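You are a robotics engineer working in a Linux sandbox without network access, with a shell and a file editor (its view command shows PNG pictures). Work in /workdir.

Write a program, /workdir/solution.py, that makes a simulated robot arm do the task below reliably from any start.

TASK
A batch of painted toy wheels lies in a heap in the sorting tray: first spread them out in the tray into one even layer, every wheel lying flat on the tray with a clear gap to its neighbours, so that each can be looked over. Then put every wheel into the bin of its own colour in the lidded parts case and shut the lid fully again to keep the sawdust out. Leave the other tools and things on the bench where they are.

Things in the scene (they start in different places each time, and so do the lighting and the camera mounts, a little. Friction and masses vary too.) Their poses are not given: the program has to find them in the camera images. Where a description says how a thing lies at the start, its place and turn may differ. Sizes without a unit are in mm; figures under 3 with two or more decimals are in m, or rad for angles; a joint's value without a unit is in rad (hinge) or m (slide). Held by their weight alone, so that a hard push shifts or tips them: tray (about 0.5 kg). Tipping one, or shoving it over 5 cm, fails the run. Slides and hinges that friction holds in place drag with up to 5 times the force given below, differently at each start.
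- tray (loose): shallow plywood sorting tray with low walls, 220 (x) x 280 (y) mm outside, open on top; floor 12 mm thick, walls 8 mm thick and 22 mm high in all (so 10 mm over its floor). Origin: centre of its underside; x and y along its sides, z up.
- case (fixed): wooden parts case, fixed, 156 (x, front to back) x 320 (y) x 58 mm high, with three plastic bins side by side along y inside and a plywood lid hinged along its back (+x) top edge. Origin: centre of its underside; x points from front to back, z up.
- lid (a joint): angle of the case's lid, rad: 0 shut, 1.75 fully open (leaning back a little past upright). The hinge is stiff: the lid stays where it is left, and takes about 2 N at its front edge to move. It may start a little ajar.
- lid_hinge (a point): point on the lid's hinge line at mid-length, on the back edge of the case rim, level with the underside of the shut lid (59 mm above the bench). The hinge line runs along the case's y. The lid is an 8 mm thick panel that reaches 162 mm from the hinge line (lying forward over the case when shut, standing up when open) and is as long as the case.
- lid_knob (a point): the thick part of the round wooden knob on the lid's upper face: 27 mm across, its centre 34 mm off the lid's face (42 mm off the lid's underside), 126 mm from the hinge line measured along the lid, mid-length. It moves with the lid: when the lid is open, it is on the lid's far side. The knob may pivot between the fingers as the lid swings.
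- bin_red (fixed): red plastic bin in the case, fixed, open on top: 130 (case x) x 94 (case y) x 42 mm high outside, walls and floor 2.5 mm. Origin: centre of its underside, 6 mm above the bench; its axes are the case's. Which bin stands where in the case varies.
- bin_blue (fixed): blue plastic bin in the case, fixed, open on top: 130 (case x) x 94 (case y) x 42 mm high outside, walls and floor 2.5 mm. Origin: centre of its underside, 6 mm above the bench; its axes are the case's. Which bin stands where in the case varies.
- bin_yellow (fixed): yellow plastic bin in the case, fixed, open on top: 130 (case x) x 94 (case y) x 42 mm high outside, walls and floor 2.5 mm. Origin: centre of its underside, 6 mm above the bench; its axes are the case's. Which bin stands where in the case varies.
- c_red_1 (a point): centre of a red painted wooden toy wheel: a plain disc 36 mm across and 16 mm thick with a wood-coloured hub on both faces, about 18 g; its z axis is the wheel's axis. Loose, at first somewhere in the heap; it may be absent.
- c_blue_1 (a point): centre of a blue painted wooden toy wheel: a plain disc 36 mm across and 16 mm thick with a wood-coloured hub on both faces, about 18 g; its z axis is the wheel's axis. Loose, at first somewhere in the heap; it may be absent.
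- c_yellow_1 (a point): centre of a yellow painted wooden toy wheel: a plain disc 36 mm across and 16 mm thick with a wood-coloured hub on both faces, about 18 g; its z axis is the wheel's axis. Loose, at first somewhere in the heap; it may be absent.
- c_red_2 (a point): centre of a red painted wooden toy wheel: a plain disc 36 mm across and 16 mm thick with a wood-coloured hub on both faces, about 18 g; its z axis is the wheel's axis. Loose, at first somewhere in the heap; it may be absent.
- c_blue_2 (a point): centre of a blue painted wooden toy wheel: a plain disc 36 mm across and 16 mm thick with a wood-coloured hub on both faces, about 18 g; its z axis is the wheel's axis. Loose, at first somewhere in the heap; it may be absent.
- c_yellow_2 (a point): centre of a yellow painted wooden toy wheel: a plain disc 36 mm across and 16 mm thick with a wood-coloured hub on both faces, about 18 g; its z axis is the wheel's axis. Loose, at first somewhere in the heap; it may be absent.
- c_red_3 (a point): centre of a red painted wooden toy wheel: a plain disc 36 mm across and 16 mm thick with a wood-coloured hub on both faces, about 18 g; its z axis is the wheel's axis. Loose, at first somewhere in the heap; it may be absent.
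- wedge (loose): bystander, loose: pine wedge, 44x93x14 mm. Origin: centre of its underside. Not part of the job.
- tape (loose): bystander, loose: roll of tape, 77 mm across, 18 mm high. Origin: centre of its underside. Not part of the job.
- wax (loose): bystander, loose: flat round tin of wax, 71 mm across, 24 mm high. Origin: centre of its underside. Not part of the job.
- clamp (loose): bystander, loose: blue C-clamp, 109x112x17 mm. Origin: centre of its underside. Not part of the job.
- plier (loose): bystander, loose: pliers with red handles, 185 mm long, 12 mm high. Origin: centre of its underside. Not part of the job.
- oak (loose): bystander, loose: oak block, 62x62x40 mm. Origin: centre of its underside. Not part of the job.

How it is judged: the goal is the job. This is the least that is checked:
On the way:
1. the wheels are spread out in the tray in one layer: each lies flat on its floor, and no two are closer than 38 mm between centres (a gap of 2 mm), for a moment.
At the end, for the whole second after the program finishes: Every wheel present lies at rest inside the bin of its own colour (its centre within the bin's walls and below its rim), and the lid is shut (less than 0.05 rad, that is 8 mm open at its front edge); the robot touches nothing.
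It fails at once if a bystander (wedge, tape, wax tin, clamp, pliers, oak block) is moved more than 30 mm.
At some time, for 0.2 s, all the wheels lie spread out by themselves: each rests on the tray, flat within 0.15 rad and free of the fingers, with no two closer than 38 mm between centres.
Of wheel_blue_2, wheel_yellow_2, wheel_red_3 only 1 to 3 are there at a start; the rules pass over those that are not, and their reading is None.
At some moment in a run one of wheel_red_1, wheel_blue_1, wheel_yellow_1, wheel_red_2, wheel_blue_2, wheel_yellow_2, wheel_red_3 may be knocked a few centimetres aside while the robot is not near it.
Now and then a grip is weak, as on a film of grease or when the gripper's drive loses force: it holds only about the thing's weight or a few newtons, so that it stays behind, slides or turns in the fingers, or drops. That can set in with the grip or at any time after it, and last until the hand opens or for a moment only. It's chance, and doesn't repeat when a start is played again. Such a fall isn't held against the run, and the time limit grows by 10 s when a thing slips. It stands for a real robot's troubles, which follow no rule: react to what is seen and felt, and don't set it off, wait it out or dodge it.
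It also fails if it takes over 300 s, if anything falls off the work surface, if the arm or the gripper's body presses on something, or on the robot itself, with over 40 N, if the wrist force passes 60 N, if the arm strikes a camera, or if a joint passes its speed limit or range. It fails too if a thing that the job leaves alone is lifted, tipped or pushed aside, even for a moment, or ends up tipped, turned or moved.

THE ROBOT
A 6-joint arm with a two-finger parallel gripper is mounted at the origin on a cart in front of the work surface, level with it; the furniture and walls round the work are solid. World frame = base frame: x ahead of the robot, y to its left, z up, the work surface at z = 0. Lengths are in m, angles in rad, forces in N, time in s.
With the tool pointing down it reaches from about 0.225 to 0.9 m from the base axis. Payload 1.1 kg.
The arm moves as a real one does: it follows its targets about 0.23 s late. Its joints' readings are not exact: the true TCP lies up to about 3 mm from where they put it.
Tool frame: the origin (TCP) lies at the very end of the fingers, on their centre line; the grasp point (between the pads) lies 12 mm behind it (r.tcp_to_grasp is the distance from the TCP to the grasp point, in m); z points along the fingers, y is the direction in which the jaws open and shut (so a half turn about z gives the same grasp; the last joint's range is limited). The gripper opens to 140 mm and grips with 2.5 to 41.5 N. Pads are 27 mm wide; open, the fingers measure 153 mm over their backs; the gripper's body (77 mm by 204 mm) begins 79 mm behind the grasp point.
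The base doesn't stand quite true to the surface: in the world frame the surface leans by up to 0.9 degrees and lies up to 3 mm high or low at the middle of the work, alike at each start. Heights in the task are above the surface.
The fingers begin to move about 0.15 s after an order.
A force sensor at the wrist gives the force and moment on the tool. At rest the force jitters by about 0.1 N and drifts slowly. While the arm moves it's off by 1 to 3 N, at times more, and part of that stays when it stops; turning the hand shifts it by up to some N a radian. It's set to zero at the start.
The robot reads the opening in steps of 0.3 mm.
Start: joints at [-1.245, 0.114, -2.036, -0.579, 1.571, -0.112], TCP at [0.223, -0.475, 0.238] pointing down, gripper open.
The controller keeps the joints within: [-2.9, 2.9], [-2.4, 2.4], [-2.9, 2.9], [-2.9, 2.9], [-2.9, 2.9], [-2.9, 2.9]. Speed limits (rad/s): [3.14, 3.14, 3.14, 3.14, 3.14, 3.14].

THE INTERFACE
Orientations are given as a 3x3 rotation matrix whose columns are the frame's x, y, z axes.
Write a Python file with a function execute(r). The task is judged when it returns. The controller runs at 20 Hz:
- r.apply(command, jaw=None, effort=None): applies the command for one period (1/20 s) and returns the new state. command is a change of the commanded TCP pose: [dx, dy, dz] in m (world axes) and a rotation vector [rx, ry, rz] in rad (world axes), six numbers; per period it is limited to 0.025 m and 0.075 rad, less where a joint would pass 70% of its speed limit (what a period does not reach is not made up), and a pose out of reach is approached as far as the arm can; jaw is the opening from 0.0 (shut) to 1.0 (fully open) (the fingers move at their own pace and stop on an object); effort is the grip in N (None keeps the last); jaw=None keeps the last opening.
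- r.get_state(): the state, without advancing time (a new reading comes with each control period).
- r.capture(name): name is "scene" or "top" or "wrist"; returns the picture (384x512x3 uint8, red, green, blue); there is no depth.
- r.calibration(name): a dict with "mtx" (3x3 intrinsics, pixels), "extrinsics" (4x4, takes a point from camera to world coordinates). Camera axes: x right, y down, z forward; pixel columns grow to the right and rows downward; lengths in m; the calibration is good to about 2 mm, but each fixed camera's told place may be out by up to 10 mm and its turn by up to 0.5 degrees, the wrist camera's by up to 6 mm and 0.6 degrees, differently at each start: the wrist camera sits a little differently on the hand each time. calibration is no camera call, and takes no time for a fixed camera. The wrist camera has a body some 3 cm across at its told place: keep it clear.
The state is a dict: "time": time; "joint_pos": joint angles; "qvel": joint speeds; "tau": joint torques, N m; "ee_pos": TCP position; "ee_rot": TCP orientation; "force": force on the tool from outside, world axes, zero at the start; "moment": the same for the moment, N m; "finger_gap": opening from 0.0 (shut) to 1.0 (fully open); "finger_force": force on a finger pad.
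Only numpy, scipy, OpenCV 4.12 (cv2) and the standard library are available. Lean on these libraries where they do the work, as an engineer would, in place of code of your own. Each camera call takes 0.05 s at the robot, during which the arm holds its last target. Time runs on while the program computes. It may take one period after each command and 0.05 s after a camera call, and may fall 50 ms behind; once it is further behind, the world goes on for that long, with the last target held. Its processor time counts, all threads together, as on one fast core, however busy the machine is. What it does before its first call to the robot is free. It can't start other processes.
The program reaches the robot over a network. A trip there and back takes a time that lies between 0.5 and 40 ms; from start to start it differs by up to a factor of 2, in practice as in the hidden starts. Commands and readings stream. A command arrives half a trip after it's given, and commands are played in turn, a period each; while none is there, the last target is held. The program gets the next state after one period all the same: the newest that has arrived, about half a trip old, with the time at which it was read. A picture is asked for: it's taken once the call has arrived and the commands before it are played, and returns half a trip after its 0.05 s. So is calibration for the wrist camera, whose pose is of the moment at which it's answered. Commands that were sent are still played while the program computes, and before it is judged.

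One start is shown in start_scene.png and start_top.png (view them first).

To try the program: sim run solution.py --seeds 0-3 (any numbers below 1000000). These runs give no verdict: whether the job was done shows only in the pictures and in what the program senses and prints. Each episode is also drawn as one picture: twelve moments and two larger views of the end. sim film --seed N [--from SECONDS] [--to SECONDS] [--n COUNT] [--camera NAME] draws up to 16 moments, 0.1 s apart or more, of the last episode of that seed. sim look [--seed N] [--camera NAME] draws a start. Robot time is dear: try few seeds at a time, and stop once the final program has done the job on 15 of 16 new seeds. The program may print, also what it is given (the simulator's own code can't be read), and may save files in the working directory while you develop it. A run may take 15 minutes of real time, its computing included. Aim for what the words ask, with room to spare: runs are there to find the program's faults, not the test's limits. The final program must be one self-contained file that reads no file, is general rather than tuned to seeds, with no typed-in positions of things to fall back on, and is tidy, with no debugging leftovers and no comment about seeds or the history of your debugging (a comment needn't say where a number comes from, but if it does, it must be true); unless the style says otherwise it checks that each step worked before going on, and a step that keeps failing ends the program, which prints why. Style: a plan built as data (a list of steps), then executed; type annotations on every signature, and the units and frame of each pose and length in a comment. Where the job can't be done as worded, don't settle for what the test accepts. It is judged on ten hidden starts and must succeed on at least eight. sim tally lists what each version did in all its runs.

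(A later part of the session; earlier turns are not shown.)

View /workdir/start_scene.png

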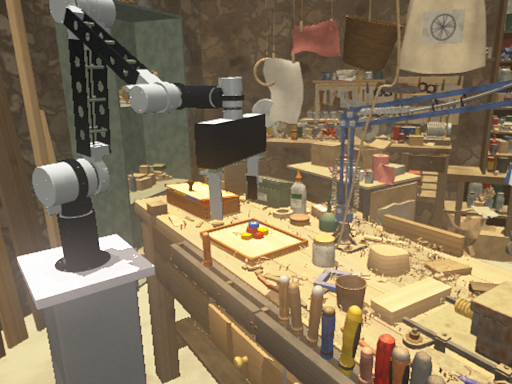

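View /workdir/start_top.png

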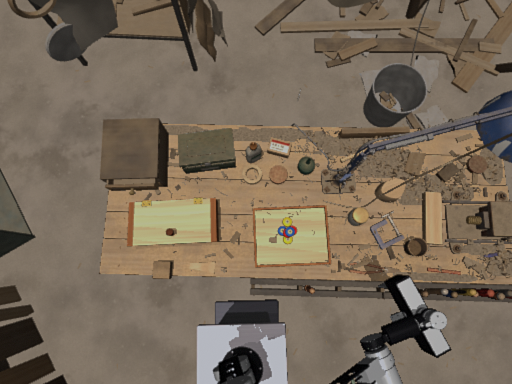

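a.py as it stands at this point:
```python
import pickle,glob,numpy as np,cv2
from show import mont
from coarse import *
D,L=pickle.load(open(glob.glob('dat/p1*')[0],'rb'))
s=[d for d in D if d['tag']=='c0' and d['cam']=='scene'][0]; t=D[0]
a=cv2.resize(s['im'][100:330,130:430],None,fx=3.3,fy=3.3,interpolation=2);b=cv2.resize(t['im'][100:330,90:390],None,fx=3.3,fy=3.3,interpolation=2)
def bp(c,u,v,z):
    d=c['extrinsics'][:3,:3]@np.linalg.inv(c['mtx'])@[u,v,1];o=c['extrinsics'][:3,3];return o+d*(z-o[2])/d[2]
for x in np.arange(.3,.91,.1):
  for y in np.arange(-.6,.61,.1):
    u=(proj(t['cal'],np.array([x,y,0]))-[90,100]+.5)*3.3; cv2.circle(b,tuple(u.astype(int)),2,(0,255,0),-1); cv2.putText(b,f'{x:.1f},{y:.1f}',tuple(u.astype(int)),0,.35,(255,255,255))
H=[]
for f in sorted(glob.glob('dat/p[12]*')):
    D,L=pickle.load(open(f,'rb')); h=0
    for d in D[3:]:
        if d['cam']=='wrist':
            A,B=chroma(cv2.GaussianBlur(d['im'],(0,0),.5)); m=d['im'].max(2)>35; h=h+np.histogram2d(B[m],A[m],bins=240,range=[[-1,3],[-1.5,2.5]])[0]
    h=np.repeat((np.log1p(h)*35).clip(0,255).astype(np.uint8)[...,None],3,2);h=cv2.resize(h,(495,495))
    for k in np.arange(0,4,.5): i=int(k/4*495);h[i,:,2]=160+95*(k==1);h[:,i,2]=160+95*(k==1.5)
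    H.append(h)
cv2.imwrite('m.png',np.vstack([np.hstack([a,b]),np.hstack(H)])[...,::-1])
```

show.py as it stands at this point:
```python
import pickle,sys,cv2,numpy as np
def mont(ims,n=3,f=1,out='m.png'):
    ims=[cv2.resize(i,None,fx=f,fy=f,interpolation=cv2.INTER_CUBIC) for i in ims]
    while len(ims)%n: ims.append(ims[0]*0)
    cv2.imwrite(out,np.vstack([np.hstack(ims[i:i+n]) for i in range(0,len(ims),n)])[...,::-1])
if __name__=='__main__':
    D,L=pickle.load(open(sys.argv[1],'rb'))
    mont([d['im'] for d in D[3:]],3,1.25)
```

```bash
cd /workdir; cat > solution.py <<'E'
"""Spread a heap of toy wheels in their tray, sort them into the parts case and shut its lid.

Lengths are in m, angles in rad, forces in N, image positions in px. Frames:
  world  the robot's base frame
  tool   origin at the TCP, z along the fingers, y across the jaws
  tray   origin at the centre of the tray's underside
  case   origin at the middle of the hinge line, x from front to back, y along the hinge, z up
  lid    the case frame turned about its y axis by the lid's angle
A "frame" is a 4x4 matrix that takes points of that frame to the world frame. A hand "pose" is
[x, y, z, lean_x, lean_y, yaw] in the world frame: the TCP's position, the hand's tilt away from
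straight down as a rotation vector, and the heading of the tool's x axis before that tilt.
"""
from __future__ import annotations

from collections import Counter
from dataclasses import dataclass, field
from functools import cached_property
from itertools import product
from typing import Any, Callable, Iterable

import cv2
import numpy as np
from scipy.optimize import least_squares
from scipy.spatial.distance import cdist
from scipy.spatial.transform import Rotation

Array = np.ndarray

PERIOD = 0.05                                   # s, one control period
COLOURS = ("red", "blue", "yellow")
FEWEST_WHEELS = 5

# Wheel (m).
WHEEL_RADIUS, WHEEL_HALF, HUB_RADIUS = 0.018, 0.008, 0.0083
SPACING = 0.054                                 # least distance between centres when spread out

# Tray (m, tray frame).
TRAY_HALF = np.array([0.110, 0.140])
TRAY_WALL, TRAY_FLOOR, TRAY_RIM = 0.008, 0.012, 0.022
SPREAD_HALF = np.array([0.072, 0.102])          # half axes of the ellipse that wheels are set down in

# Case (m, case frame) and lid (m, lid frame).
CASE_DEPTH, CASE_HALF, HINGE_HEIGHT = 0.156, 0.160, 0.059
BIN_X, BIN_YS = -0.078, (-0.100, 0.0, 0.100)    # bin centres
BIN_HALF = np.array([0.0625, 0.0445])           # inside
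BIN_FLOOR, BIN_RIM = -0.0505, -0.011
BIN_SPOTS = np.array([[-0.038, 0.008], [0.0, -0.008], [0.038, 0.008]])  # from a bin's centre
LID_REACH, LID_THICK = 0.162, 0.008
STRIP_INNER = 0.141                             # |y| where the lid's reddish end strips begin
KNOB, KNOB_RADIUS = np.array([-0.126, 0.0, 0.042]), 0.0135
LID_OPEN, LID_WIDE_ENOUGH, LID_SHUT = 1.70, 1.60, 0.025     # rad

# Hand (m, tool frame).
JAW_SPAN = 0.140
FINGER_HALF, FINGER_THICK = 0.0135, 0.007
PAD_HALF, PAD_LENGTH = 0.0131, 0.0574           # the black pad as the wrist camera sees it
PAD_FACE, PAD_BACK = 0.0010, 0.0023             # its faces, outward from the jaw opening
BODY_HALF, BODY_START = np.array([0.0385, 0.102]), 0.091
CAMERA_RADIUS = 0.020
PICK_GAP, RELEASE_GAP, KNOB_GAP = 0.047, 0.044, 0.055       # jaw openings
WHEEL_GRIP, KNOB_GRIP = 14.0, 28.0              # N
TOUCH_FORCE, JAM_FORCE = 6.0, 30.0              # N, change in wrist force that stops a move

TRAVEL_SPEED, TURN_SPEED, CREEP_SPEED = 0.36, 1.3, 0.03     # m/s, rad/s, m/s
UP = np.array([0.0, 0.0, 1.0])


class StepFailed(Exception):
    """One try at a step did not work; the message says why."""


# ---------------------------------------------------------------------------------- geometry

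def rotation(vector: Iterable[float]) -> Array:
    """Matrix of a rotation vector (rad)."""
    return cv2.Rodrigues(np.array(vector, float))[0]


def make_frame(position: Iterable[float], matrix: Array) -> Array:
    frame = np.eye(4)
    frame[:3, :3], frame[:3, 3] = matrix, position
    return frame


def upright_frame(pose: Array) -> Array:
    """Frame with z up for [x, y, z, lean_x, lean_y, yaw] (m, rad; world frame)."""
    return make_frame(pose[:3], rotation([pose[3], pose[4], 0]) @ rotation([0, 0, pose[5]]))


def tool_frame(pose: Array) -> Array:
    """Tool frame for a hand pose."""
    return upright_frame(pose) @ np.diag([1.0, -1.0, -1.0, 1.0])


def lid_frame(case: Array, angle: float) -> Array:
    return case @ make_frame([0, 0, 0], rotation([0, angle, 0]))


def to_world(frame: Array, points: Any) -> Array:
    return np.asarray(points) @ frame[:3, :3].T + frame[:3, 3]


def to_local(frame: Array, points: Any) -> Array:
    return (np.asarray(points) - frame[:3, 3]) @ frame[:3, :3]


def heading(frame: Array) -> float:
    """Direction of a frame's x axis (rad, world frame)."""
    return float(np.arctan2(frame[1, 0], frame[0, 0]))


def unit(vectors: Array) -> Array:
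    return vectors / np.maximum(np.linalg.norm(vectors, axis=-1, keepdims=True), 1e-12)


def grid(xs: Iterable[float], ys: Iterable[float], zs: Iterable[float]) -> Array:
    return np.array(list(product(xs, ys, zs)), float)


def circle(centre: Array, normal: Array, radius: float, count: int = 24) -> Array:
    """Points on a circle (m, frame of the arguments)."""
    first = unit(np.cross(normal, [0.6, 0.8, 0.0] if abs(normal[2]) > 0.3 else UP))
    turn = np.linspace(0, 2 * np.pi, count, endpoint=False)[:, None]
    return centre + radius * (np.cos(turn) * first + np.sin(turn) * np.cross(normal, first))


def rectangle(centre: Iterable[float], half: Iterable[float], step: float = 0.005) -> Array:
    """Points along a level rectangle's outline (m, frame of the arguments)."""
    hx, hy = half
    xs, ys = (np.linspace(-h, h, int(2 * h / step) + 2) for h in (hx, hy))
    return np.vstack([grid(xs, (-hy, hy), [0]), grid((-hx, hx), ys, [0])]) + centre


def backed_off(pose: Array, distance: float) -> Array:
    """The hand pose drawn back along its fingers by a distance (m)."""
    return np.r_[pose[:3] - distance * tool_frame(pose)[:3, 2], pose[3:]]


@dataclass
class Wheel:
    colour: str
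    centre: Array       # m, world frame
    axis: Array         # unit vector, world frame, pointing upward

    @property
    def tilt(self) -> float:
        """Angle of the axis from the vertical (rad)."""
        return float(np.arccos(min(abs(self.axis[2]), 1.0)))

    @property
    def half_height(self) -> float:
        """Height of the centre over the lowest point (m)."""
        return WHEEL_RADIUS * np.sin(self.tilt) + WHEEL_HALF * np.cos(self.tilt)

    def rims(self) -> Array:
        """Points on the edges of both faces (m, world frame)."""
        edge = circle(self.centre, self.axis, WHEEL_RADIUS)
        return np.vstack([edge + WHEEL_HALF * self.axis, edge - WHEEL_HALF * self.axis])


# ------------------------------------------------------------------------------------ vision

@dataclass(eq=False)
class View:
    """A picture with its camera. Colours are read as log ratios, which shadows hardly change."""
    rgb: Array
    intrinsics: Array   # px
    camera: Array       # camera frame

    @cached_property
    def logs(self) -> Array:
        return np.log(cv2.GaussianBlur(self.rgb.astype(np.float32), (0, 0), 0.5) + 2)

    @cached_property
    def red_green(self) -> Array:
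        return self.logs[..., 0] - self.logs[..., 1]

    @cached_property
    def green_blue(self) -> Array:
        return self.logs[..., 1] - self.logs[..., 2]

    @cached_property
    def reddish(self) -> Array:
        """0 on pale wood, 1 on the tray's walls, the lid's end strips and its knob."""
        return np.clip((self.red_green - max(np.median(self.red_green), 0.15)) / 0.2, 0, 1)

    @cached_property
    def dark(self) -> Array:
        """Highest on the black finger pads."""
        return -np.log(self.rgb.max(axis=2).astype(np.float32).clip(0, 60) + 10)

    @cached_property
    def paint(self) -> dict[str, Array]:
        """A mask for each paint colour."""
        a, b, lit = self.red_green, self.green_blue, self.rgb.max(axis=2) > 28
        masks = ((a > 0.6) & (a - b > 0.3), a + b < -0.2, b - a > 0.7)
        return {colour: (mask & lit).astype(np.uint8) for colour, mask in zip(COLOURS, masks)}

    def project(self, points: Array) -> Array:
        """Pixels of points (m, world frame)."""
        rays = to_local(self.camera, points) @ self.intrinsics.T
        return rays[..., :2] / rays[..., 2:]

    def rays(self, pixels: Array) -> Array:
        """Unit directions (world frame) through pixels."""
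        planar = (pixels - self.intrinsics[:2, 2]) / self.intrinsics[0, 0]
        return unit(np.insert(planar, 2, 1.0, axis=-1) @ self.camera[:3, :3].T)

    def at_height(self, pixels: Array, height: float) -> Array:
        """Points (m, world frame) seen at pixels, were they at a height (m, world frame)."""
        rays, eye = self.rays(pixels), self.camera[:3, 3]
        return eye + rays * (height - eye[2]) / rays[..., 2:]

    def hull(self, points: Array, grow: int = 0) -> Array:
        """Mask of the convex hull of points (m, world frame), grown by some px."""
        mask = np.zeros(self.rgb.shape[:2], np.uint8)
        corners = cv2.convexHull(np.round(self.project(points)).astype(np.int32))
        cv2.fillConvexPoly(mask, corners, 1)
        return cv2.polylines(mask, [corners], True, 1, 2 * grow + 1)


def sample(image: Array, pixels: Array) -> Array:
    """Interpolated values at a 2-D array of pixels; NaN outside the picture."""
    return cv2.remap(image.astype(np.float32), pixels.astype(np.float32), None, cv2.INTER_LINEAR,
                     borderValue=np.nan)


def match_outline(view: View, height: float,
                  distance: Callable[[Array, Array], Array]) -> tuple[Array, float]:
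    """Find a reddish shape that lies level at a height (m, world frame) in an overhead view.

    distance(x, y) is the signed distance to the shape (m, its own frame).
    Returns [x, y, z, 0, 0, yaw] (m, rad; world frame) and a score up to 1.
    """
    cell = 0.004
    xs, ys = np.meshgrid(np.arange(0.2, 0.9, cell), np.arange(-0.7, 0.7, cell), indexing="ij")
    pixels = view.project(np.dstack([xs, ys, np.full_like(xs, height)]))
    plan = np.nan_to_num(sample(view.red_green, pixels))
    plan = np.clip((plan - np.median(plan)) / 0.15, 0, 1)
    u, v = np.mgrid[-55:56, -55:56] * cell
    matches = []
    for yaw in np.arange(-0.6, 0.6, 0.025):
        gap = distance(u * np.cos(yaw) + v * np.sin(yaw), v * np.cos(yaw) - u * np.sin(yaw))
        inside, around = gap < 0, (gap > 0.005) & (gap < 0.02)
        scores = cv2.filter2D(plan, -1, inside / inside.sum() - around / around.sum())
        best = scores.argmax()
        matches.append((float(scores.flat[best]), xs.flat[best], ys.flat[best], yaw))
    score, x, y, yaw = max(matches)
    return np.array([x, y, height, 0, 0, yaw]), score


def tray_wall_distance(x: Array, y: Array) -> Array:
    """Signed distance to the tray's walls, seen from above (m, tray frame)."""
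    outside = np.maximum(abs(x) - TRAY_HALF[0], abs(y) - TRAY_HALF[1])
    return abs(outside + TRAY_WALL / 2) - TRAY_WALL / 2


def lid_marks_distance(x: Array, y: Array) -> Array:
    """Signed distance to the shut lid's end strips and knob, seen from above (m, case frame)."""
    strips = np.maximum.reduce([x, -LID_REACH - x, STRIP_INNER - abs(y), abs(y) - CASE_HALF])
    return np.minimum(strips, np.hypot(x - KNOB[0], y) - KNOB_RADIUS)


def edge(start: Any, end: Any, bright: Any, count: int) -> Array:
    """Samples of a straight model edge: each is a point, a point just along the edge, and a
    point just off it toward `bright`, where the image channel is higher (m, the model's frame)."""
    start, end = np.array(start, float), np.array(end, float)
    points = start + np.linspace(0.12, 0.88, count)[:, None] * (end - start)
    return np.stack([points, points + 1e-3 * unit(end - start),
                     points + 1e-3 * np.array(bright)], axis=1)


def pad_edges(gap: float) -> Array:
    """Outline of both pads at a jaw opening (m, tool frame)."""
    edges, w, length = [], PAD_HALF, PAD_LENGTH
    for side in (-1, 1):
        face, back = side * (gap / 2 + PAD_FACE), side * (gap / 2 + PAD_BACK)
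        edges += [edge((w, face, 0), (-w, face, 0), (0, 0, -1), 12),
                  edge((-w, face, 0), (-w, face, -length), (1, 0, 0), 12),
                  edge((w, back, 0), (w, back, -length), (-1, 0, 0), 12),
                  edge((w, back, -length), (-w, back, -length), (0, 0, 1), 12)]
    return np.vstack(edges)


def tray_edges() -> Array:
    """Outline of the tray's walls as seen from over its floor (m, tray frame)."""
    edges = []
    for (x, y), z, way in ((TRAY_HALF, TRAY_RIM, -1), (TRAY_HALF - TRAY_WALL, TRAY_FLOOR, 1)):
        for side in (-1, 1):
            edges += [edge((side * x, -y, z), (side * x, y, z), (side * way, 0, 0), 20),
                      edge((-x, side * y, z), (x, side * y, z), (0, side * way, 0), 20)]
    return np.vstack(edges)


def strip_edges() -> Array:
    """Inner edges and ends of the lid's end strips (m, lid frame)."""
    edges, z = [], LID_THICK
    for side in (-1, 1):
        inner, outer = side * STRIP_INNER, side * CASE_HALF
        edges += [edge((0, inner, z), (-LID_REACH, inner, z), (0, side, 0), 16),
                  edge((0, inner, z), (0, outer, z), (-1, 0, 0), 6),
                  edge((-LID_REACH, inner, z), (-LID_REACH, outer, z), (1, 0, 0), 6)]
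    return np.vstack(edges)


def knob_edges(lid: Array, view: View) -> Array:
    """Outline of the knob in a view (m, world frame), without the side that its stem joins."""
    centre = to_world(lid, KNOB)
    sight = unit(centre - view.camera[:3, 3])
    points = circle(centre, sight, KNOB_RADIUS, 32)
    inward = unit(centre - points)
    edges = np.stack([points, points + 1e-3 * np.cross(sight, inward), points + 1e-3 * inward], 1)
    return edges[np.argsort(inward @ lid[:3, 2])[:24]]


def fit_edges(views: list[View], channel: str, model: Callable[[Array, View], Array],
              guess: Array, spread: Array, reach: int) -> tuple[Array, float]:
    """Adjust parameters until the model's edges (world frame) lie on steps in an image channel.

    `spread` is how far each parameter may be off, `reach` the first search range (px).
    Returns the parameters and the share of edge samples that found their step.
    """
    params, share = guess, 0.0
    for span in (reach, reach // 2, 4, 3):
        offsets, found = np.arange(-span, span + 0.1, 0.25), []
        for view in views:
            point, along, bright = view.project(model(params, view)).transpose(1, 0, 2)
            normal = unit((along - point)[:, ::-1] * [1, -1])
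            normal *= np.sign(np.sum((bright - point) * normal, axis=1, keepdims=True))
            image = cv2.GaussianBlur(getattr(view, channel), (0, 0), 0.7)
            profile = sample(image, point[:, None] + offsets[:, None] * normal[:, None])
            steps = np.nan_to_num(profile[:, 6:] - profile[:, :-6])
            target = point + normal * offsets[steps.argmax(axis=1) + 3, None]
            found.append((view, target, normal, steps.max(axis=1) > 0.15))

        def misfit(trial: Array) -> Array:
            errors = [np.sum((v.project(model(trial, v)[:, 0]) - target) * normal, axis=1)[seen]
                      for v, target, normal, seen in found]
            return np.concatenate(errors + [0.5 * (trial - guess) / spread])

        result = least_squares(misfit, params, loss="cauchy", f_scale=span / 4, x_scale=spread,
                               max_nfev=15)
        params = result.x
        share = np.sum(abs(result.fun[:-len(guess)]) < 1.2) / sum(len(f[1]) for f in found)
    return params, float(share)


def search_lid_angle(views: list[View], case: Array) -> tuple[float, float]:
    """The lid angle (rad) at which knob and end strips stand out best, and that contrast."""
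    def contrast(angle: float, view: View) -> float:
        lid = lid_frame(case, angle)
        outlines = [knob_edges(lid, view)]
        if to_local(lid, view.camera[:3, 3])[2] > 0.05:
            outlines.append(to_world(lid, strip_edges()))
        steps = []
        for outline in outlines:
            across = np.array([-3.0, 3.0])[:, None] * (outline[:, 2] - outline[:, 0])[:, None]
            outside, inside = sample(view.reddish, view.project(outline[:, :1] + across)).T
            steps.append(np.nan_to_num(inside - outside).mean())
        return steps[0] + 0.3 * sum(steps[1:])

    score, angle = max((np.mean([contrast(a, view) for view in views]), a)
                       for a in np.arange(-0.02, 1.8, 0.015))
    return float(angle), float(score)


@dataclass(eq=False)
class Patch:
    """A region of one view that may belong to a wheel."""
    view: View
    colour: str
    pixels: Array       # px, one row for each pixel

    @cached_property
    def middle(self) -> Array:
        return self.pixels.mean(axis=0)


def regions(mask: Array, least: int, most: int) -> list[Array]:
    """Pixels of each connected region whose area (px) lies in a range."""
    _, labels, stats, _ = cv2.connectedComponentsWithStats(mask.astype(np.uint8), connectivity=4)
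    return [np.argwhere(labels[y:y + h, x:x + w] == i)[:, ::-1] + np.array([x, y], float)
            for i, (x, y, w, h, area) in enumerate(stats) if i and least <= area <= most]


def find_hubs(view: View) -> list[Patch]:
    """Elliptic, unpainted regions with a grey pin in the middle and one paint all around."""
    hubs, warmth = [], view.red_green + view.green_blue
    bare = cv2.morphologyEx(np.uint8(sum(view.paint.values()) == 0), cv2.MORPH_CLOSE,
                            np.ones((3, 3), np.uint8))
    for pixels in regions(bare, 60, 900):
        middle, shape = pixels.mean(axis=0), np.cov(pixels.T) + 1e-3 * np.eye(2)
        if len(pixels) < 0.96 * 4 * np.pi * np.sqrt(np.linalg.det(shape)):
            continue
        outline = 2 * circle(np.zeros(3), UP, 1.0)[:, :2] @ np.linalg.cholesky(shape).T
        pin, wood, ring = (middle + scale * outline[None] for scale in (0.12, 0.65, 1.45))
        cover, colour = max((np.nan_to_num(sample(mask, ring)).mean(), name)
                            for name, mask in view.paint.items())
        if cover > 0.8 and sample(warmth, wood).mean() - sample(warmth, pin).mean() > 0.15:
            hubs.append(Patch(view, colour, pixels))
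    return hubs


def pair_up(first: list[Patch], second: list[Patch],
            tolerance: float) -> list[tuple[Patch, Patch, Array]]:
    """Patches of one colour in two views whose rays meet within a tolerance (m), best first,
    each pair with its meeting point (m, world frame)."""
    pairs = []
    for one, two in product(first, second):
        eyes = np.array([p.view.camera[:3, 3] for p in (one, two)])
        rays = np.array([p.view.rays(p.middle) for p in (one, two)])
        ranges = np.linalg.lstsq(rays.T * [1, -1], eyes[1] - eyes[0], rcond=None)[0]
        ends = eyes + ranges[:, None] * rays
        miss, point = np.linalg.norm(ends[0] - ends[1]), ends.mean(axis=0)
        if one.colour == two.colour and miss < tolerance and -0.01 < point[2] < 0.1:
            pairs.append((miss, one, two, point))
    return [pair[1:] for pair in sorted(pairs, key=lambda pair: pair[0])]


def tipped_axis(lean: Array) -> Array:
    """The vertical turned by [lean_x, lean_y] (rad, world frame), pointing upward."""
    axis = rotation([lean[0], lean[1], 0])[:, 2]
    return axis if axis[2] >= 0 else -axis


def best_fit(misfit: Callable[[Array], Array], point: Array, tilt: float,
             good: float) -> tuple[Array, float]:
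    """Fit [position (m, world frame), lean (rad), size change (px)], from lying flat and, if the
    rms error (px) is not good, from a tilt (rad) four ways. Returns the parameters and error."""
    best, error = np.zeros(6), np.inf
    for lean in ((0, 0), (tilt, 0), (0, tilt), (-tilt, 0), (0, -tilt)):
        result = least_squares(misfit, np.r_[point, lean, 0], max_nfev=15, xtol=1e-3, ftol=1e-3,
                               x_scale=[1e-3, 1e-3, 1e-3, 0.1, 0.1, 0.5])
        rms = float(np.sqrt(np.mean(result.fun ** 2)))
        if rms < error:
            best, error = result.x, rms
        if error < good:
            break
    return best, error


def ellipse(mean: Array, shape: Array) -> Array:
    """Centre and size (px) of a filled ellipse, from its pixels' mean and covariance."""
    root = np.sqrt(max(np.linalg.det(shape), 1e-9))
    size = 2 * (shape + root * np.eye(2)) / np.sqrt(np.trace(shape) + 2 * root)
    return np.r_[mean, size[0, 0], size[1, 1], size[0, 1]]


def wheel_from_hubs(one: Patch, two: Patch, point: Array) -> Wheel | None:
    """The wheel whose hub, near a point (m, world frame), looks like both patches."""
    seen = np.concatenate([ellipse(p.middle, np.cov(p.pixels.T)) for p in (one, two)])

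    def misfit(params: Array) -> Array:
        hub = circle(params[:3], tipped_axis(params[3:5]), HUB_RADIUS, 8)
        outlines = [p.view.project(hub) for p in (one, two)]
        drawn = [ellipse(o.mean(axis=0), np.cov(o.T, bias=True) / 2)
                 + params[5] * np.array([0, 0, 1, 1, 0]) for o in outlines]
        return np.r_[np.concatenate(drawn) - seen, 0.4 * params[5]]

    params, error = best_fit(misfit, point, 0.7, 0.2)
    axis = tipped_axis(params[3:5])
    return Wheel(one.colour, params[:3] - WHEEL_HALF * axis, axis) if error < 0.4 else None


def wheel_from_outlines(one: Patch, two: Patch, point: Array) -> Wheel | None:
    """The wheel, near a point (m, world frame), whose silhouette looks like both patches."""
    ways = circle(np.zeros(3), UP, 1.0, 16)[:, :2].T
    seen = np.concatenate([(p.pixels @ ways).max(axis=0) for p in (one, two)])

    def misfit(params: Array) -> Array:
        rims = Wheel(one.colour, params[:3], tipped_axis(params[3:5])).rims()
        drawn = [(p.view.project(rims) @ ways).max(axis=0) + params[5] for p in (one, two)]
        return np.r_[np.concatenate(drawn) - seen, 3 * params[5]]

    params, error = best_fit(misfit, point, 1.3, 0.5)
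    return Wheel(one.colour, params[:3], tipped_axis(params[3:5])) if error < 1.0 else None


def find_wheels(views: list[View],
                fixtures: dict[str, Array]) -> tuple[list[Wheel], list[Patch]]:
    """Wheels in a pair of views, and the patches of paint that they leave unexplained.

    `fixtures` holds for each colour the corners (m, world frame) of what else has that paint.
    """
    wheels: list[Wheel] = []

    def collect(patches: list[list[Patch]], tolerance: float,
                fit: Callable[[Patch, Patch, Array], Wheel | None]) -> None:
        used: set[Patch] = set()
        for one, two, point in pair_up(patches[0], patches[1], tolerance):
            if one not in used and two not in used and (wheel := fit(one, two, point)):
                wheels.append(wheel)
                used.update((one, two))

    def unexplained(view: View) -> list[Patch]:
        patches = []
        for colour, mask in view.paint.items():
            known = view.hull(fixtures[colour], 5)
            for wheel in wheels:
                if wheel.colour == colour:
                    known |= view.hull(wheel.rims(), 2)
            rest = cv2.morphologyEx(mask & (1 - known), cv2.MORPH_OPEN, np.ones((3, 3), np.uint8))
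            patches += [Patch(view, colour, pixels) for pixels in regions(rest, 120, 8000)]
        return patches

    collect([find_hubs(view) for view in views], 0.002, wheel_from_hubs)
    collect([unexplained(view) for view in views], 0.005, wheel_from_outlines)
    return wheels, [patch for view in views for patch in unexplained(view)]


# --------------------------------------------------------------------------------------- arm

class Arm:
    """Straight, smooth hand moves on top of the robot's interface."""

    def __init__(self, robot: Any) -> None:
        self.robot = robot
        self.state = robot.get_state()
        self.sent = self.measured       # tool frame that the commands so far add up to
        self.pose = np.r_[self.sent[:3, 3], 0, 0, heading(self.sent)]
        self.jaw, self.grip = JAW_SPAN, WHEEL_GRIP      # ordered opening (m) and force (N)
        told = robot.calibration("wrist")
        self.intrinsics = told["mtx"]
        self.mount = np.linalg.inv(self.measured) @ told["extrinsics"]  # camera in the tool frame

    @property
    def measured(self) -> Array:
        """The tool frame as the joints read it."""
        return make_frame(self.state["ee_pos"], self.state["ee_rot"])

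    @property
    def gap(self) -> float:
        """Jaw opening (m)."""
        return self.state["finger_gap"] * JAW_SPAN

    def tick(self, pose: Array) -> None:
        """Command a hand pose for one period."""
        goal = tool_frame(pose)
        turn = Rotation.from_matrix(goal[:3, :3] @ self.sent[:3, :3].T).as_rotvec()
        command = np.r_[goal[:3, 3] - self.sent[:3, 3], turn]
        self.state = self.robot.apply(command, self.jaw / JAW_SPAN, self.grip)
        self.sent, self.pose = goal, pose

    def wait(self, seconds: float) -> None:
        for _ in range(round(seconds / PERIOD)):
            self.tick(self.pose)

    def settle(self) -> None:
        """Wait until the arm has caught up with its target."""
        self.wait(0.3)
        for _ in range(16):
            if np.abs(self.state["qvel"]).max() < 0.008:
                break
            self.tick(self.pose)

    def trim(self) -> None:
        """Settle, then have the next command make up for the remaining position error."""
        self.settle()
        self.sent[:3, 3] += np.clip(self.state["ee_pos"] - self.sent[:3, 3], -0.01, 0.01)

    def follow(self, poses: Iterable[Array], limit: float) -> bool:
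        """Command hand poses in turn. If the wrist force changes by a limit (N), go back to
        where the hand was just before and return False."""
        rest, trail = self.state["force"], [self.state["ee_pos"]] * 2
        for pose in poses:
            self.tick(pose)
            if np.linalg.norm(self.state["force"] - rest) > limit:
                while np.linalg.norm(way := trail[-2] - self.pose[:3]) > 1e-6:
                    self.tick(self.pose + np.r_[way * min(1, 0.02 / np.linalg.norm(way)), 0, 0, 0])
                self.settle()
                return False
            trail.append(self.state["ee_pos"])
        return True

    def move(self, goal: Array, speed: float = TRAVEL_SPEED) -> None:
        """Move through free space to a hand pose, at a top speed (m/s)."""
        change = goal - self.pose
        seconds = 1.5 * max(np.linalg.norm(change[:3]) / speed,
                            np.linalg.norm(change[3:]) / TURN_SPEED)
        seconds = max(seconds, 2 * np.sqrt(np.linalg.norm(change[:3])))
        time = np.linspace(0, 1, int(seconds / PERIOD) + 2)[1:, None]
        if not self.follow(self.pose + (3 - 2 * time) * time ** 2 * change, JAM_FORCE):
            raise StepFailed("the hand ran into something")

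    def creep(self, goal: Array, limit: float = TOUCH_FORCE) -> bool:
        """Move slowly to a hand pose; False if a force (N) stopped the hand on the way."""
        count = int(np.linalg.norm((goal - self.pose)[:3]) / (CREEP_SPEED * PERIOD)) + 2
        return self.follow([*np.linspace(self.pose, goal, count)[1:], *[goal] * 5], limit)

    def rise(self, height: float) -> None:
        """Draw the hand back along its fingers until the TCP is at a height (m, world frame)."""
        if height > self.pose[2]:
            self.move(backed_off(self.pose, (self.pose[2] - height) / self.sent[2, 2]))

    def set_jaw(self, gap: float, grip: float = WHEEL_GRIP) -> None:
        """Order an opening (m) with a force (N) and wait until the fingers stand still."""
        self.jaw, self.grip = gap, grip
        self.wait(0.3)
        for _ in range(24):
            before = self.gap
            self.wait(0.1)
            if abs(self.gap - before) < 0.0005:
                break

    def look(self) -> View:
        self.settle()
        return View(self.robot.capture("wrist"), self.intrinsics, self.measured @ self.mount)

    def clearance(self, pose: Array, gap: float, obstacles: Array) -> tuple[float, float]:
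        """Distances (m) from obstacle points (m, world frame) to the fingers at an opening (m),
        and to the body and camera. Each part counts as reaching back along the tool for ever,
        which covers an approach along the fingers."""
        x, y, z = to_local(tool_frame(pose), obstacles).T
        camera = self.mount[:3, 3]
        across = abs(abs(y) - (gap + FINGER_THICK) / 2) - FINGER_THICK / 2
        fingers = np.maximum(np.maximum(abs(x) - FINGER_HALF, across), z)
        body = np.maximum(np.maximum(abs(x) - BODY_HALF[0], abs(y) - BODY_HALF[1]), z + BODY_START)
        lens = np.maximum(np.hypot(x - camera[0], y - camera[1]), z - camera[2]) - CAMERA_RADIUS
        return float(fingers.min()), float(min(body.min(), lens.min()))


# --------------------------------------------------------------------------------------- job

@dataclass
class Job:
    """What is known of the scene, and the steps of the task. A step raises StepFailed if its
    check does not hold, and may then be tried again."""
    arm: Arm
    tray: Array = field(default_factory=lambda: np.eye(4))      # tray frame
    case: Array = field(default_factory=lambda: np.eye(4))      # case frame
    lid_angle: float = 0.0                                      # rad
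    bins: dict[str, float] = field(default_factory=dict)        # y of each bin (m, case frame)
    batch: Counter = field(default_factory=Counter)             # wheels of each colour
    binned: list[Wheel] = field(default_factory=list)
    wheels: list[Wheel] = field(default_factory=list)           # as seen at the last survey
    stains: Array = field(default_factory=lambda: np.zeros((0, 3)))  # other paint (m, world frame)
    misses: list[Array] = field(default_factory=list)           # hand poses of failed grasps

    # ---- the scene

    @property
    def lid(self) -> Array:
        """Lid frame."""
        return lid_frame(self.case, self.lid_angle)

    @property
    def bench(self) -> float:
        """Height of the bench under the tray (m, world frame)."""
        return float(self.tray[2, 3])

    def in_tray(self, points: Array) -> Array:
        """Which points (m, world frame) lie within the tray's walls, seen from above."""
        return np.all(abs(to_local(self.tray, points)[..., :2]) < TRAY_HALF - TRAY_WALL, axis=-1)

    def in_own_bin(self, wheel: Wheel) -> bool:
        x, y, z = to_local(self.case, wheel.centre)
        inside = np.all(np.abs([x - BIN_X, y - self.bins[wheel.colour]]) < BIN_HALF)
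        return bool(inside and z < BIN_RIM - 0.003 and z + wheel.half_height < 0)

    def lies_flat(self, wheel: Wheel) -> bool:
        height = to_local(self.tray, wheel.centre)[2] - TRAY_FLOOR - WHEEL_HALF
        return bool(self.in_tray(wheel.centre) and abs(height) < 0.004 and wheel.tilt < 0.15)

    def furniture(self) -> Array:
        """Points on the tray's walls, the case, the bins and the lid (m, world frame)."""
        walls = [rectangle((0, 0, TRAY_RIM), TRAY_HALF - inset) for inset in (0, TRAY_WALL)]
        case = [rectangle((BIN_X, 0, z), (CASE_DEPTH / 2, CASE_HALF)) for z in (0, -0.03)]
        case += [rectangle((BIN_X, y, BIN_RIM), BIN_HALF) for y in self.bins.values()]
        lid = [rectangle((-LID_REACH / 2, 0, LID_THICK), (LID_REACH / 2, CASE_HALF)),
               grid(np.linspace(-LID_REACH, 0, 14), np.linspace(-CASE_HALF, CASE_HALF, 27), [0]),
               KNOB + KNOB_RADIUS * grid((-1, 1), (-1, 1), (-1, 1))]
        return np.vstack([to_world(frame, np.vstack(parts)) for frame, parts in
                          ((self.tray, walls), (self.case, case), (self.lid, lid))])

    def obstacles(self, wheels: list[Wheel], near: Array) -> Array:
        """Points of the furniture and of wheels that the hand could touch when working at a
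        point (m, world frame)."""
        points = np.vstack([self.furniture(), self.stains, *[w.rims() for w in wheels]])
        reach = np.where(points[:, 2] > near[2] + 0.035, 0.2, 0.07)
        keep = np.linalg.norm((points - near)[:, :2], axis=1) < reach
        return np.vstack([points[keep], near - UP])

    def painted_fixtures(self) -> dict[str, Array]:
        """For each colour, the corners (m, world frame) of where its bin may show."""
        if not self.bins:
            box = to_world(self.case, grid((-CASE_DEPTH, 0), (-CASE_HALF, CASE_HALF), (-0.03, 0)))
            lid = to_world(self.lid, grid((-LID_REACH, 0), (-CASE_HALF, CASE_HALF), [LID_THICK]))
            return dict.fromkeys(COLOURS, np.vstack([box, lid]))
        corners = grid((-1, 1), (-1, 1), (0, 1)) * [*BIN_HALF + 0.0025, BIN_FLOOR - BIN_RIM]
        return {colour: to_world(self.case, corners + [BIN_X, y, BIN_RIM])
                for colour, y in self.bins.items()}

    # ---- getting about

    def travel(self, goal: Array, gap: float) -> None:
        """Go to a hand pose by the lowest route that clears the case and its lid, and set the
        jaws to an opening (m) on the way."""
        arm, points = self.arm, self.furniture()
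        start, width = arm.pose, max(arm.gap, gap)
        side = np.sign(to_local(self.case, self.tray[:3, 3])[1])
        gate = to_world(self.case, [-0.12, side * (CASE_HALF + 0.03), 0])

        def is_clear(route: list[Array]) -> bool:
            return all(min(arm.clearance(pose, width, points)) > 0.012
                       for a, b in zip(route, route[1:]) for pose in np.linspace(a, b, 14)[1:-1])

        for height, detour in product(self.bench + np.array([0.065, 0.095, 0.16, 0.26]), (0, 1)):
            route = [backed_off(p, max(0, p[2] - height) * 0 + min(0, p[2] - height)
                                / tool_frame(p)[2, 2]) for p in (start, goal)]
            if detour:
                route.insert(1, np.r_[gate[:2], height, 0, 0, heading(self.case)])
            if is_clear(route):
                break
        arm.move(route[0])
        arm.jaw = gap
        for pose in route[1:] + [goal]:
            if not np.allclose(pose, arm.pose):
                arm.move(pose)

    def look_pair(self, point: Array, height: float, yaw: float) -> list[View]:
        """Two wrist views from either side of a point, with the TCP at a height (m, world frame)
        and the hand at a heading (rad, world frame)."""
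        offset = 0.035 * np.array([-np.sin(yaw), np.cos(yaw)])
        poses = [np.r_[point[:2] + side * offset, height, 0, 0, yaw] for side in (-1, 1)]
        views = []
        for pose in sorted(poses, key=lambda p: np.linalg.norm((p - self.arm.pose)[:2])):
            self.travel(pose, JAW_SPAN)
            views.append(self.arm.look())
        return views

    def look_at_tray(self) -> list[View]:
        return self.look_pair(to_world(self.tray, [-0.02, -0.01, 0]), self.bench + 0.18,
                              heading(self.tray))

    def look_into_case(self) -> list[View]:
        return self.look_pair(to_world(self.case, [-0.115, -0.01, 0]), self.bench + 0.19,
                              heading(self.case))

    def look_at_lid(self) -> list[View]:
        x = to_local(self.case, to_world(self.lid, KNOB))[0]
        return self.look_pair(to_world(self.case, [np.interp(x, [-0.12, 0.06], [-0.1, 0]), -0.01, 0]),
                              self.bench + (0.23 if self.lid_angle < 0.4 else 0.27),
                              heading(self.case))

    def survey(self, views: list[View]) -> None:
        """Update the wheels, and the unexplained paint in the tray, from a pair of views."""
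        self.wheels, patches = find_wheels(views, self.painted_fixtures())
        level = self.bench + TRAY_FLOOR + 1.5 * WHEEL_HALF
        stains = [p.view.at_height(p.pixels[::7], level) for p in patches]
        self.stains = np.vstack([np.zeros((0, 3))]
                                + [s for s in stains if self.in_tray(s.mean(axis=0))])

    def survey_around(self, point: Array) -> None:
        """Survey from over a point (m, world frame)."""
        over_tray = self.in_tray(point)
        self.survey(self.look_pair(point - [0.02, 0, 0], self.bench + (0.15 if over_tray else 0.25), 0.0))

    def search(self, wanted: Callable[[Wheel], bool]) -> Wheel | None:
        """Look over the bench around the tray and the case for a wheel that has strayed."""
        tray, case = self.tray[:3, 3], to_world(self.case, [BIN_X, 0, 0])
        shifts = [[0, -0.12, 0], [0, 0.12, 0], [0.12, 0, 0]]
        stations = [(tray + case) / 2 - [0.05, 0, 0], *(tray + shifts), case + [-0.1, 0.1, 0]]
        for station in stations:
            self.survey_around(station)
            if strays := [wheel for wheel in self.wheels if wanted(wheel)]:
                return strays[0]
        return None

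    # ---- handling wheels

    def plan_grasp(self, wheel: Wheel) -> tuple[float, Array]:
        """The best hand pose for gripping a wheel by its tread, with its cost: under 1 is easy,
        over 10 leaves the hand no room."""
        points = self.obstacles([w for w in self.wheels if w is not wheel], wheel.centre)
        level = unit(np.cross(UP, wheel.axis))          # the wheel's level diameter
        if wheel.tilt > 0.2:
            yaw = np.arctan2(level[0], -level[1])
            yaws = [y + d for y in (yaw - np.pi, yaw, yaw + np.pi) for d in (-0.12, 0, 0.12)]
            leans = [level[:2] * lean for lean in (np.clip(wheel.tilt - 0.5, 0, 0.4), 0)]
        else:
            yaws, leans = heading(self.tray) + np.arange(-12, 13) * np.pi / 22, [np.zeros(2)]
            if not self.in_tray(wheel.centre):
                yaws = heading(self.case) + np.arange(-12, 13) * np.pi / 22
                leans += [-lean * self.case[:2, 1] for lean in (0.15, 0.3)]
        options = []
        for yaw, (rank, lean), shift, lift in product(
                yaws, enumerate(leans), (0, -0.004, 0.004), (-0.004, 0.0035)):
            if abs(yaw) > 2.0:
                continue
            pose = np.r_[wheel.centre, lean, yaw]
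            pose[:3] += shift * tool_frame(pose)[:3, 0] + lift * UP
            fingers, body = self.arm.clearance(pose, PICK_GAP, points)
            repeats = sum(np.linalg.norm((pose - miss) * [50, 50, 50, 0, 0, 3]) < 1
                          for miss in self.misses)
            cost = (0.2 * abs(yaw) + 0.5 * rank + 100 * abs(shift) + 5 * (lift > 0) + 2 * repeats
                    + 600 * max(0, 0.005 - fingers) + 10 * (fingers < 0)
                    + 300 * max(0, 0.02 - body) + 50 * (body < 0.004))
            options.append((cost, pose))
        return min(options, key=lambda option: option[0])

    def approach(self, pose: Array, gap: float, slow: float) -> bool:
        """Come in along the fingers to a hand pose at an opening (m), creeping the last
        stretch (m). False if something stopped the hand."""
        self.travel(backed_off(pose, slow + 0.004), gap)
        self.arm.trim()
        return self.arm.creep(pose)

    def holds_wheel(self) -> bool:
        return self.arm.gap > 1.5 * WHEEL_HALF

    def pick(self, wheel: Wheel, pose: Array) -> Wheel:
        """Grip a wheel at a hand pose and lift it. Returns the wheel in the tool frame."""
        arm = self.arm
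        self.misses.append(pose)
        self.approach(pose, PICK_GAP, wheel.centre[2] + wheel.half_height - pose[2])
        if arm.pose[2] > pose[2] + 0.005:
            arm.rise(pose[2] + 0.05)
            raise StepFailed(f"the fingers were stopped short of a {wheel.colour} wheel")
        arm.set_jaw(0.0)
        hand = arm.measured
        arm.rise(pose[2] + 0.03)
        if not self.holds_wheel():
            raise StepFailed(f"a {wheel.colour} wheel stayed behind")
        self.misses.pop()
        self.wheels = [w for w in self.wheels if w is not wheel]
        return Wheel(wheel.colour, to_local(hand, wheel.centre) * [1, 0, 1], wheel.axis @ hand[:3, :3])

    def plan_release(self, held: Wheel, spot: Array, others: list[Wheel], yaws: Iterable[float],
                     leans: Iterable[Array]) -> tuple[float, Array]:
        """The best hand pose, with its cost, for setting the held wheel (tool frame) down on a
        spot (m, world frame) so that it comes to lie flat."""
        points, options = self.obstacles(others, spot), []
        for yaw, lean in product(yaws, leans):
            turn = tool_frame(np.r_[0, 0, 0, lean, yaw])[:3, :3]
            wheel = Wheel(held.colour, spot, turn @ held.axis)
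            centre = spot + (wheel.half_height + 0.0005) * UP
            pose = np.r_[centre - turn @ held.centre, lean, yaw]
            fingers, body = self.arm.clearance(pose, RELEASE_GAP, points)
            cost = (0.2 * abs(yaw - self.arm.pose[5]) + 0.1 * abs(yaw) + np.linalg.norm(lean)
                    + 8 * max(0, wheel.tilt - 0.6) + 600 * max(0, 0.005 - fingers)
                    + 300 * max(0, 0.02 - body) + 50 * (body < 0.004))
            options.append((cost, pose))
        return min(options, key=lambda option: option[0])

    def set_down(self, pose: Array, colour: str, above: float) -> None:
        """Carry the held wheel to a hand pose, by way of a height (m, world frame) over it, let
        go and come up again."""
        arm = self.arm
        self.travel(backed_off(pose, above - pose[2]), 0.0)
        if self.holds_wheel():
            arm.trim()
            arm.move(backed_off(pose, 0.02), 0.12)
            arm.creep(pose)
        if not self.holds_wheel():
            arm.rise(above)
            raise StepFailed(f"a {colour} wheel was dropped")
        arm.set_jaw(RELEASE_GAP)
        arm.rise(above)

    def drag(self, point: Array) -> None:
        """Make room: put the shut fingers on top of whatever lies at a point (m, world frame)
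        and draw it toward the middle of the bin or tray."""
        arm = self.arm
        middles = np.vstack([self.tray[:3, 3],
                             *[to_world(self.case, [BIN_X, y, 0]) for y in self.bins.values()]])
        way = unit((middles[cdist([point], middles).argmin()] - point) * [1, 1, 0])
        points = self.obstacles([], point)
        poses = [np.r_[point, -lean * self.case[:2, 1], heading(self.case) + yaw]
                 for lean, yaw in product((0, 0.15, 0.3), (0, -1.57, 1.57))]
        pose = max(poses, key=lambda p: min(*arm.clearance(p, 0.0, points), 0.008))
        self.approach(pose, 0.0, 0.03)
        arm.creep(arm.pose - np.r_[0.001 * UP, 0, 0, 0], JAM_FORCE)
        arm.creep(arm.pose + np.r_[0.025 * way, 0, 0, 0], JAM_FORCE / 2)
        arm.rise(self.bench + 0.09)

    def pick_easiest(self, wheels: list[Wheel]) -> Wheel:
        """Pick up the easiest of the uppermost wheels. Returns it in the tool frame."""
        tops = [w.centre[2] + w.half_height for w in wheels]
        options = [(*self.plan_grasp(w), w) for w, top in zip(wheels, tops) if top > max(tops) - 0.005]
        cost, pose, wheel = min(options, key=lambda option: option[0])
        if cost > 10:
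            self.drag(wheel.centre)
            raise StepFailed(f"there was no room to grip a {wheel.colour} wheel")
        return self.pick(wheel, pose)

    def lay_in_tray(self, held: Wheel) -> None:
        """Set the held wheel (tool frame) down on an open part of the tray's floor."""
        spots = grid(np.arange(-9, 10) * 0.008, np.arange(-12, 13) * 0.008, [TRAY_FLOOR])
        spots = to_world(self.tray, spots[np.linalg.norm(spots[:, :2] / SPREAD_HALF, axis=1) <= 1.05])
        room = np.full(len(spots), 0.085)
        for points, size in (([w.centre for w in self.wheels], 0), (self.stains, WHEEL_RADIUS)):
            if len(points):
                room = np.minimum(room, cdist(spots[:, :2], np.array(points)[:, :2]).min(axis=1) + size)
        merit = room + 0.05 * np.linalg.norm(spots - self.tray[:3, 3], axis=1)
        level = unit(np.cross(tool_frame(self.arm.pose)[:3, :3] @ held.axis, UP))
        yaw = self.arm.pose[5]
        if abs(held.axis[2]) > 0.85:
            yaws, leans = [yaw, *np.linspace(-1.57, 1.57, 9)], [np.zeros(2)]
        else:
            yaws, leans = [yaw], [lean * level[:2] for lean in (0, 0.15, 0.3, 0.45)]
        options = []
        for index in np.argsort(-merit)[:12]:
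            cost, pose = self.plan_release(held, spots[index], self.wheels, yaws, leans)
            options.append((cost - 200 * merit[index], pose))
        pose = min(options, key=lambda option: option[0])[1]
        self.set_down(pose, held.colour, max(pose[2] + 0.03, self.bench + 0.065))

    def lay_in_bin(self, held: Wheel) -> None:
        """Set the held wheel (tool frame) down in its bin, beside those that are there."""
        spots = to_world(self.case, np.c_[BIN_SPOTS + [BIN_X, self.bins[held.colour]], [BIN_FLOOR] * 3])
        taken = np.array([w.centre for w in self.binned] + [self.tray[:3, 3]])
        room = cdist(spots[:, :2], taken[:, :2]).min(axis=1).clip(0, 2 * WHEEL_RADIUS + 0.001)
        spot = spots[room.argmax()] + (2 * WHEEL_HALF * UP if room.max() < 2 * WHEEL_RADIUS else 0)
        leans = [-lean * self.case[:2, 1] for lean in (0, 0.1, 0.2, 0.3, 0.4)]
        pose = self.plan_release(held, spot, self.binned, [heading(self.case)], leans)[1]
        self.set_down(pose, held.colour, self.case[2, 3] + 0.03)
        self.binned.append(Wheel(held.colour, spot + WHEEL_HALF * UP, UP))

    def clear_up_stains(self) -> None:
        """Take a closer look at unexplained paint in the tray, and stir it if that is no help."""
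        self.survey_around(self.stains[len(self.stains) // 2])
        if len(self.stains) and all(map(self.lies_flat, self.wheels)):
            self.drag(self.stains[cdist(self.stains, self.stains).sum(axis=1).argmin()])
            raise StepFailed("some paint in the tray could not be made out as a wheel")

    def crowded(self) -> list[Wheel]:
        """The wheels that do not yet lie flat on the tray's floor, clear of the others."""
        return [w for w in self.wheels if not self.lies_flat(w) or any(
            np.linalg.norm(w.centre - other.centre) < SPACING
            for other in self.wheels if other is not w)]

    # ---- handling the lid

    def measure_lid(self) -> None:
        views = self.look_at_lid()
        angle, contrast = search_lid_angle(views, self.case)
        if contrast < 0.3:
            self.lid_angle = 0.9
            raise StepFailed("the lid's knob was not seen")
        self.lid_angle = angle

    def knob_pose(self, angle: float) -> Array:
        """Hand pose that holds the knob at a lid angle (rad)."""
        return np.r_[to_world(lid_frame(self.case, angle), KNOB) - 0.014 * UP, 0, 0, heading(self.case)]

    def swing_lid(self, goal: float) -> None:
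        """Take the knob, lead it along its arc to a lid angle (rad) and let go."""
        arm, start = self.arm, self.lid_angle
        if self.approach(self.knob_pose(start), KNOB_GAP, 0.028):
            rest, give = arm.state["force"], np.zeros(6)    # N and m, world frame
            arm.set_jaw(0.0, KNOB_GRIP)
            time = np.linspace(0, 1, int((1.0 + 2.6 * abs(goal - start)) / PERIOD))
            for angle in [*start + (3 - 2 * time) * time ** 2 * (goal - start), *[goal] * 6]:
                force = arm.state["force"] - rest
                if arm.gap < KNOB_RADIUS or np.linalg.norm(force) > JAM_FORCE:
                    break
                # The hand gives way to forces across the arc, so that it does not fight the hinge.
                across = lid_frame(self.case, angle)[:3, :2]
                strain = force @ across
                give[:3] += 1.5e-5 * across @ (strain - np.clip(strain, -3, 3))
                arm.tick(self.knob_pose(angle) + give)
                self.lid_angle = angle
            arm.set_jaw(KNOB_GAP)
        arm.rise(arm.pose[2] + 0.05)

    # ---- the steps

    def find_tray_and_case(self) -> None:
        told = self.arm.robot.calibration("top")
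        view = View(self.arm.robot.capture("top"), told["mtx"], told["extrinsics"])
        tray, tray_score = match_outline(view, TRAY_RIM, tray_wall_distance)
        case, case_score = match_outline(view, HINGE_HEIGHT + 0.015, lid_marks_distance)
        if min(tray_score, case_score) < 0.25:
            raise StepFailed("the top camera does not show both the tray and the case")
        tray[2], case[2] = 0.0, HINGE_HEIGHT
        self.tray, self.case = upright_frame(tray), upright_frame(case)

    def calibrate_wrist_camera(self) -> None:
        """Correct the camera's place on the hand by where it sees the finger pads."""
        arm, told = self.arm, self.arm.mount
        views = [View(v.rgb, v.intrinsics, told) for v in self.look_at_tray()]
        pads = pad_edges(arm.gap)

        def mount(change: Array) -> Array:
            return make_frame(told[:3, 3] + change[:3], rotation(change[3:]) @ told[:3, :3])

        change, share = fit_edges(
            views, "dark", lambda c, _: to_world(told, to_local(mount(c), pads)),
            np.zeros(6), np.array([0.003] * 3 + [0.005] * 3), 18)
        if share < 0.5:
            raise StepFailed("the finger pads were not seen")
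        arm.mount = mount(change)

    def measure_tray(self, views: list[View] | None = None) -> None:
        edges, tray = tray_edges(), self.tray
        change, share = fit_edges(
            views or self.look_at_tray(), "reddish",
            lambda c, _: to_world(tray @ upright_frame(c), edges),
            np.zeros(6), np.array([0.02, 0.02, 0.004, 0.01, 0.01, 0.05]), 28)
        if share < 0.4:
            raise StepFailed("the tray's walls were not seen")
        self.tray = tray @ upright_frame(change)

    def measure_case(self) -> None:
        """Fit the case's place and the lid's angle; the case stands in the plane of the tray."""
        views, strips = self.look_at_lid(), strip_edges()
        x, y, _ = to_local(self.tray, self.case[:3, 3])
        guess = np.array([x, y, HINGE_HEIGHT, heading(self.case) - heading(self.tray), 0.1])

        def case(params: Array) -> Array:
            return self.tray @ make_frame(params[:3], rotation([0, 0, params[3]]))

        def model(params: Array, view: View) -> Array:
            lid = lid_frame(case(params), params[4])
            return np.vstack([to_world(lid, strips), knob_edges(lid, view)])

        params, share = fit_edges(views, "reddish", model, guess,
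                                  np.array([0.02, 0.02, 0.002, 0.05, 0.2]), 32)
        self.case, self.lid_angle = case(params), float(params[4])
        if share < 0.55:
            raise StepFailed("the lid's end strips and knob were not seen")

    def spread_wheels(self) -> None:
        for _ in range(12):
            views = self.look_at_tray()
            self.measure_tray(views)
            self.survey(views)
            if len(self.stains) and not self.crowded():
                self.clear_up_stains()
                if not self.crowded():
                    continue
            seen = Counter(w.colour for w in self.wheels)
            self.batch |= seen
            if not self.crowded():
                if seen == self.batch and len(self.wheels) >= FEWEST_WHEELS:
                    return
                self.fetch_stray_to_tray()
                continue
            self.lay_in_tray(self.pick_easiest(self.crowded()))
        raise StepFailed("the wheels are still not spread out")

    def fetch_stray_to_tray(self) -> None:
        laid = self.wheels
        stray = self.search(lambda w: not self.in_tray(w.centre))
        if stray is None:
            raise StepFailed("a wheel is missing")
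        held = self.pick_easiest([stray])
        self.wheels = laid
        self.lay_in_tray(held)

    def open_lid(self) -> None:
        if self.lid_angle < LID_WIDE_ENOUGH:
            self.swing_lid(LID_OPEN)
        self.measure_lid()
        if self.lid_angle < LID_WIDE_ENOUGH:
            raise StepFailed(f"the lid stands at {self.lid_angle:.2f} rad")

    def identify_bins(self) -> None:
        views, bins = self.look_into_case(), {}
        patch = grid(np.linspace(-0.03, 0.03, 7), np.linspace(-0.015, 0.015, 5), [BIN_FLOOR])
        for y in BIN_YS:
            points = to_world(self.case, patch + [BIN_X, y, 0])[None]
            cover, colour = max((np.nanmean([sample(v.paint[c], v.project(points)) for v in views]), c)
                                for c in COLOURS)
            if cover > 0.3:
                bins[colour] = y
        if len(bins) < len(COLOURS):
            raise StepFailed("the three bins' colours were not seen")
        self.bins = bins

    def survey_bins(self) -> list[Wheel]:
        """Look into the case, note the wheels in their bins and return any others."""
        self.survey(self.look_into_case())
        self.binned = [w for w in self.wheels if self.in_own_bin(w)]
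        return [w for w in self.wheels if not self.in_own_bin(w)]

    def sort_wheels(self) -> None:
        self.survey_bins() if self.binned else None
        for _ in range(14):
            self.survey(self.look_at_tray())
            if len(self.stains) and not self.wheels:
                self.clear_up_stains()
            loose = [w for w in self.wheels if not self.in_own_bin(w)] or self.survey_bins()
            if not loose:
                if len(self.binned) >= self.batch.total():
                    return
                stray = self.search(lambda w: not self.in_own_bin(w))
                if stray is None:
                    print("note: not every wheel shows in the bins, but none lies outside them")
                    return
                loose = [stray]
            self.lay_in_bin(self.pick_easiest(loose))
        raise StepFailed("some wheels are still not in their bins")

    def shut_lid(self) -> None:
        if self.lid_angle > LID_SHUT:
            self.swing_lid(-0.01)
        self.measure_lid()
        if self.lid_angle > LID_SHUT:
            raise StepFailed(f"the lid stands at {self.lid_angle:.2f} rad")


@dataclass(frozen=True)
class Step:
    name: str
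    action: Callable[[Job], None]
    tries: int


PLAN = [
    Step("find the tray and the case", Job.find_tray_and_case, 2),
    Step("calibrate the wrist camera", Job.calibrate_wrist_camera, 2),
    Step("measure the tray", Job.measure_tray, 2),
    Step("measure the case", Job.measure_case, 3),
    Step("spread the wheels", Job.spread_wheels, 8),
    Step("open the lid", Job.open_lid, 5),
    Step("identify the bins", Job.identify_bins, 2),
    Step("sort the wheels", Job.sort_wheels, 8),
    Step("shut the lid", Job.shut_lid, 5),
]


def execute(r: Any) -> None:
    job = Job(Arm(r))
    for step in PLAN:
        for attempt in range(1, step.tries + 1):
            try:
                step.action(job)
            except StepFailed as failure:
                print(f"{job.arm.state['time']:5.1f} s  {step.name}, try {attempt}: {failure}")
            else:
                print(f"{job.arm.state['time']:5.1f} s  {step.name}: done")
                break
        else:
            print(f"stopped: could not {step.name}")
            return
E
cat > off.py <<'E'
import pickle,glob,numpy as np,cv2,time
import solution as S
from solution import *
from show import mont
np.set_printoptions(precision=4,suppress=True,linewidth=150)
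of=S.fit_edges
def fe(*a):
    t=time.time();r=of(*a);print('  fit',a[1],r[0],round(r[1],2),round(time.time()-t,2));return r
S.fit_edges=fe
ob=S.best_fit
def bf(*a):
    r=ob(*a);print('    bf',a[2],r[0],round(r[1],2));return r
S.best_fit=bf
o=[]
def draw(v,P,c=(0,255,0)):
    im=cv2.resize(v.rgb,None,fx=2,fy=2,interpolation=2)
    for p in v.project(P): cv2.circle(im,tuple(np.round(p*2+.5).astype(int)),1,c,-1)
    return im
for f in sorted(glob.glob('dat/p2*')):
    D,L=pickle.load(open(f,'rb')); print(f)
    class R:
        def get_state(s): return D[2]['s']
        def calibration(s,n): return D[0]['cal'] if n=='top' else D[2]['cal']
        def capture(s,n): return D[0]['im']
    j=Job(Arm(R()))
    vs=lambda *I:[View(D[i]['im'],j.arm.intrinsics,make_frame(D[i]['s']['ee_pos'],D[i]['s']['ee_rot'])@j.arm.mount) for i in I]
    j.look_at_tray=lambda:vs(4,5); j.look_at_lid=lambda:vs(6,7)
    j.find_tray_and_case();j.calibrate_wrist_camera();j.measure_tray()
    try:j.measure_case()
    except StepFailed as e: print(e)
    print(search_lid_angle(vs(6,7),j.case))
    t=time.time();j.survey(vs(4,5));print(time.time()-t,len(j.stains))
    for w in j.wheels: print(w.colour,to_local(j.tray,w.centre),round(w.tilt,2))
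    o.append(draw(vs(4)[0],np.vstack([to_world(j.tray,tray_edges()[:,0])]+[w.rims() for w in j.wheels])))
    v=vs(6)[0];o.append(draw(v,np.vstack([to_world(j.lid,strip_edges()[:,0]),knob_edges(j.lid,v)[:,0]])))
mont(o,2)
E
python3 off.py
```

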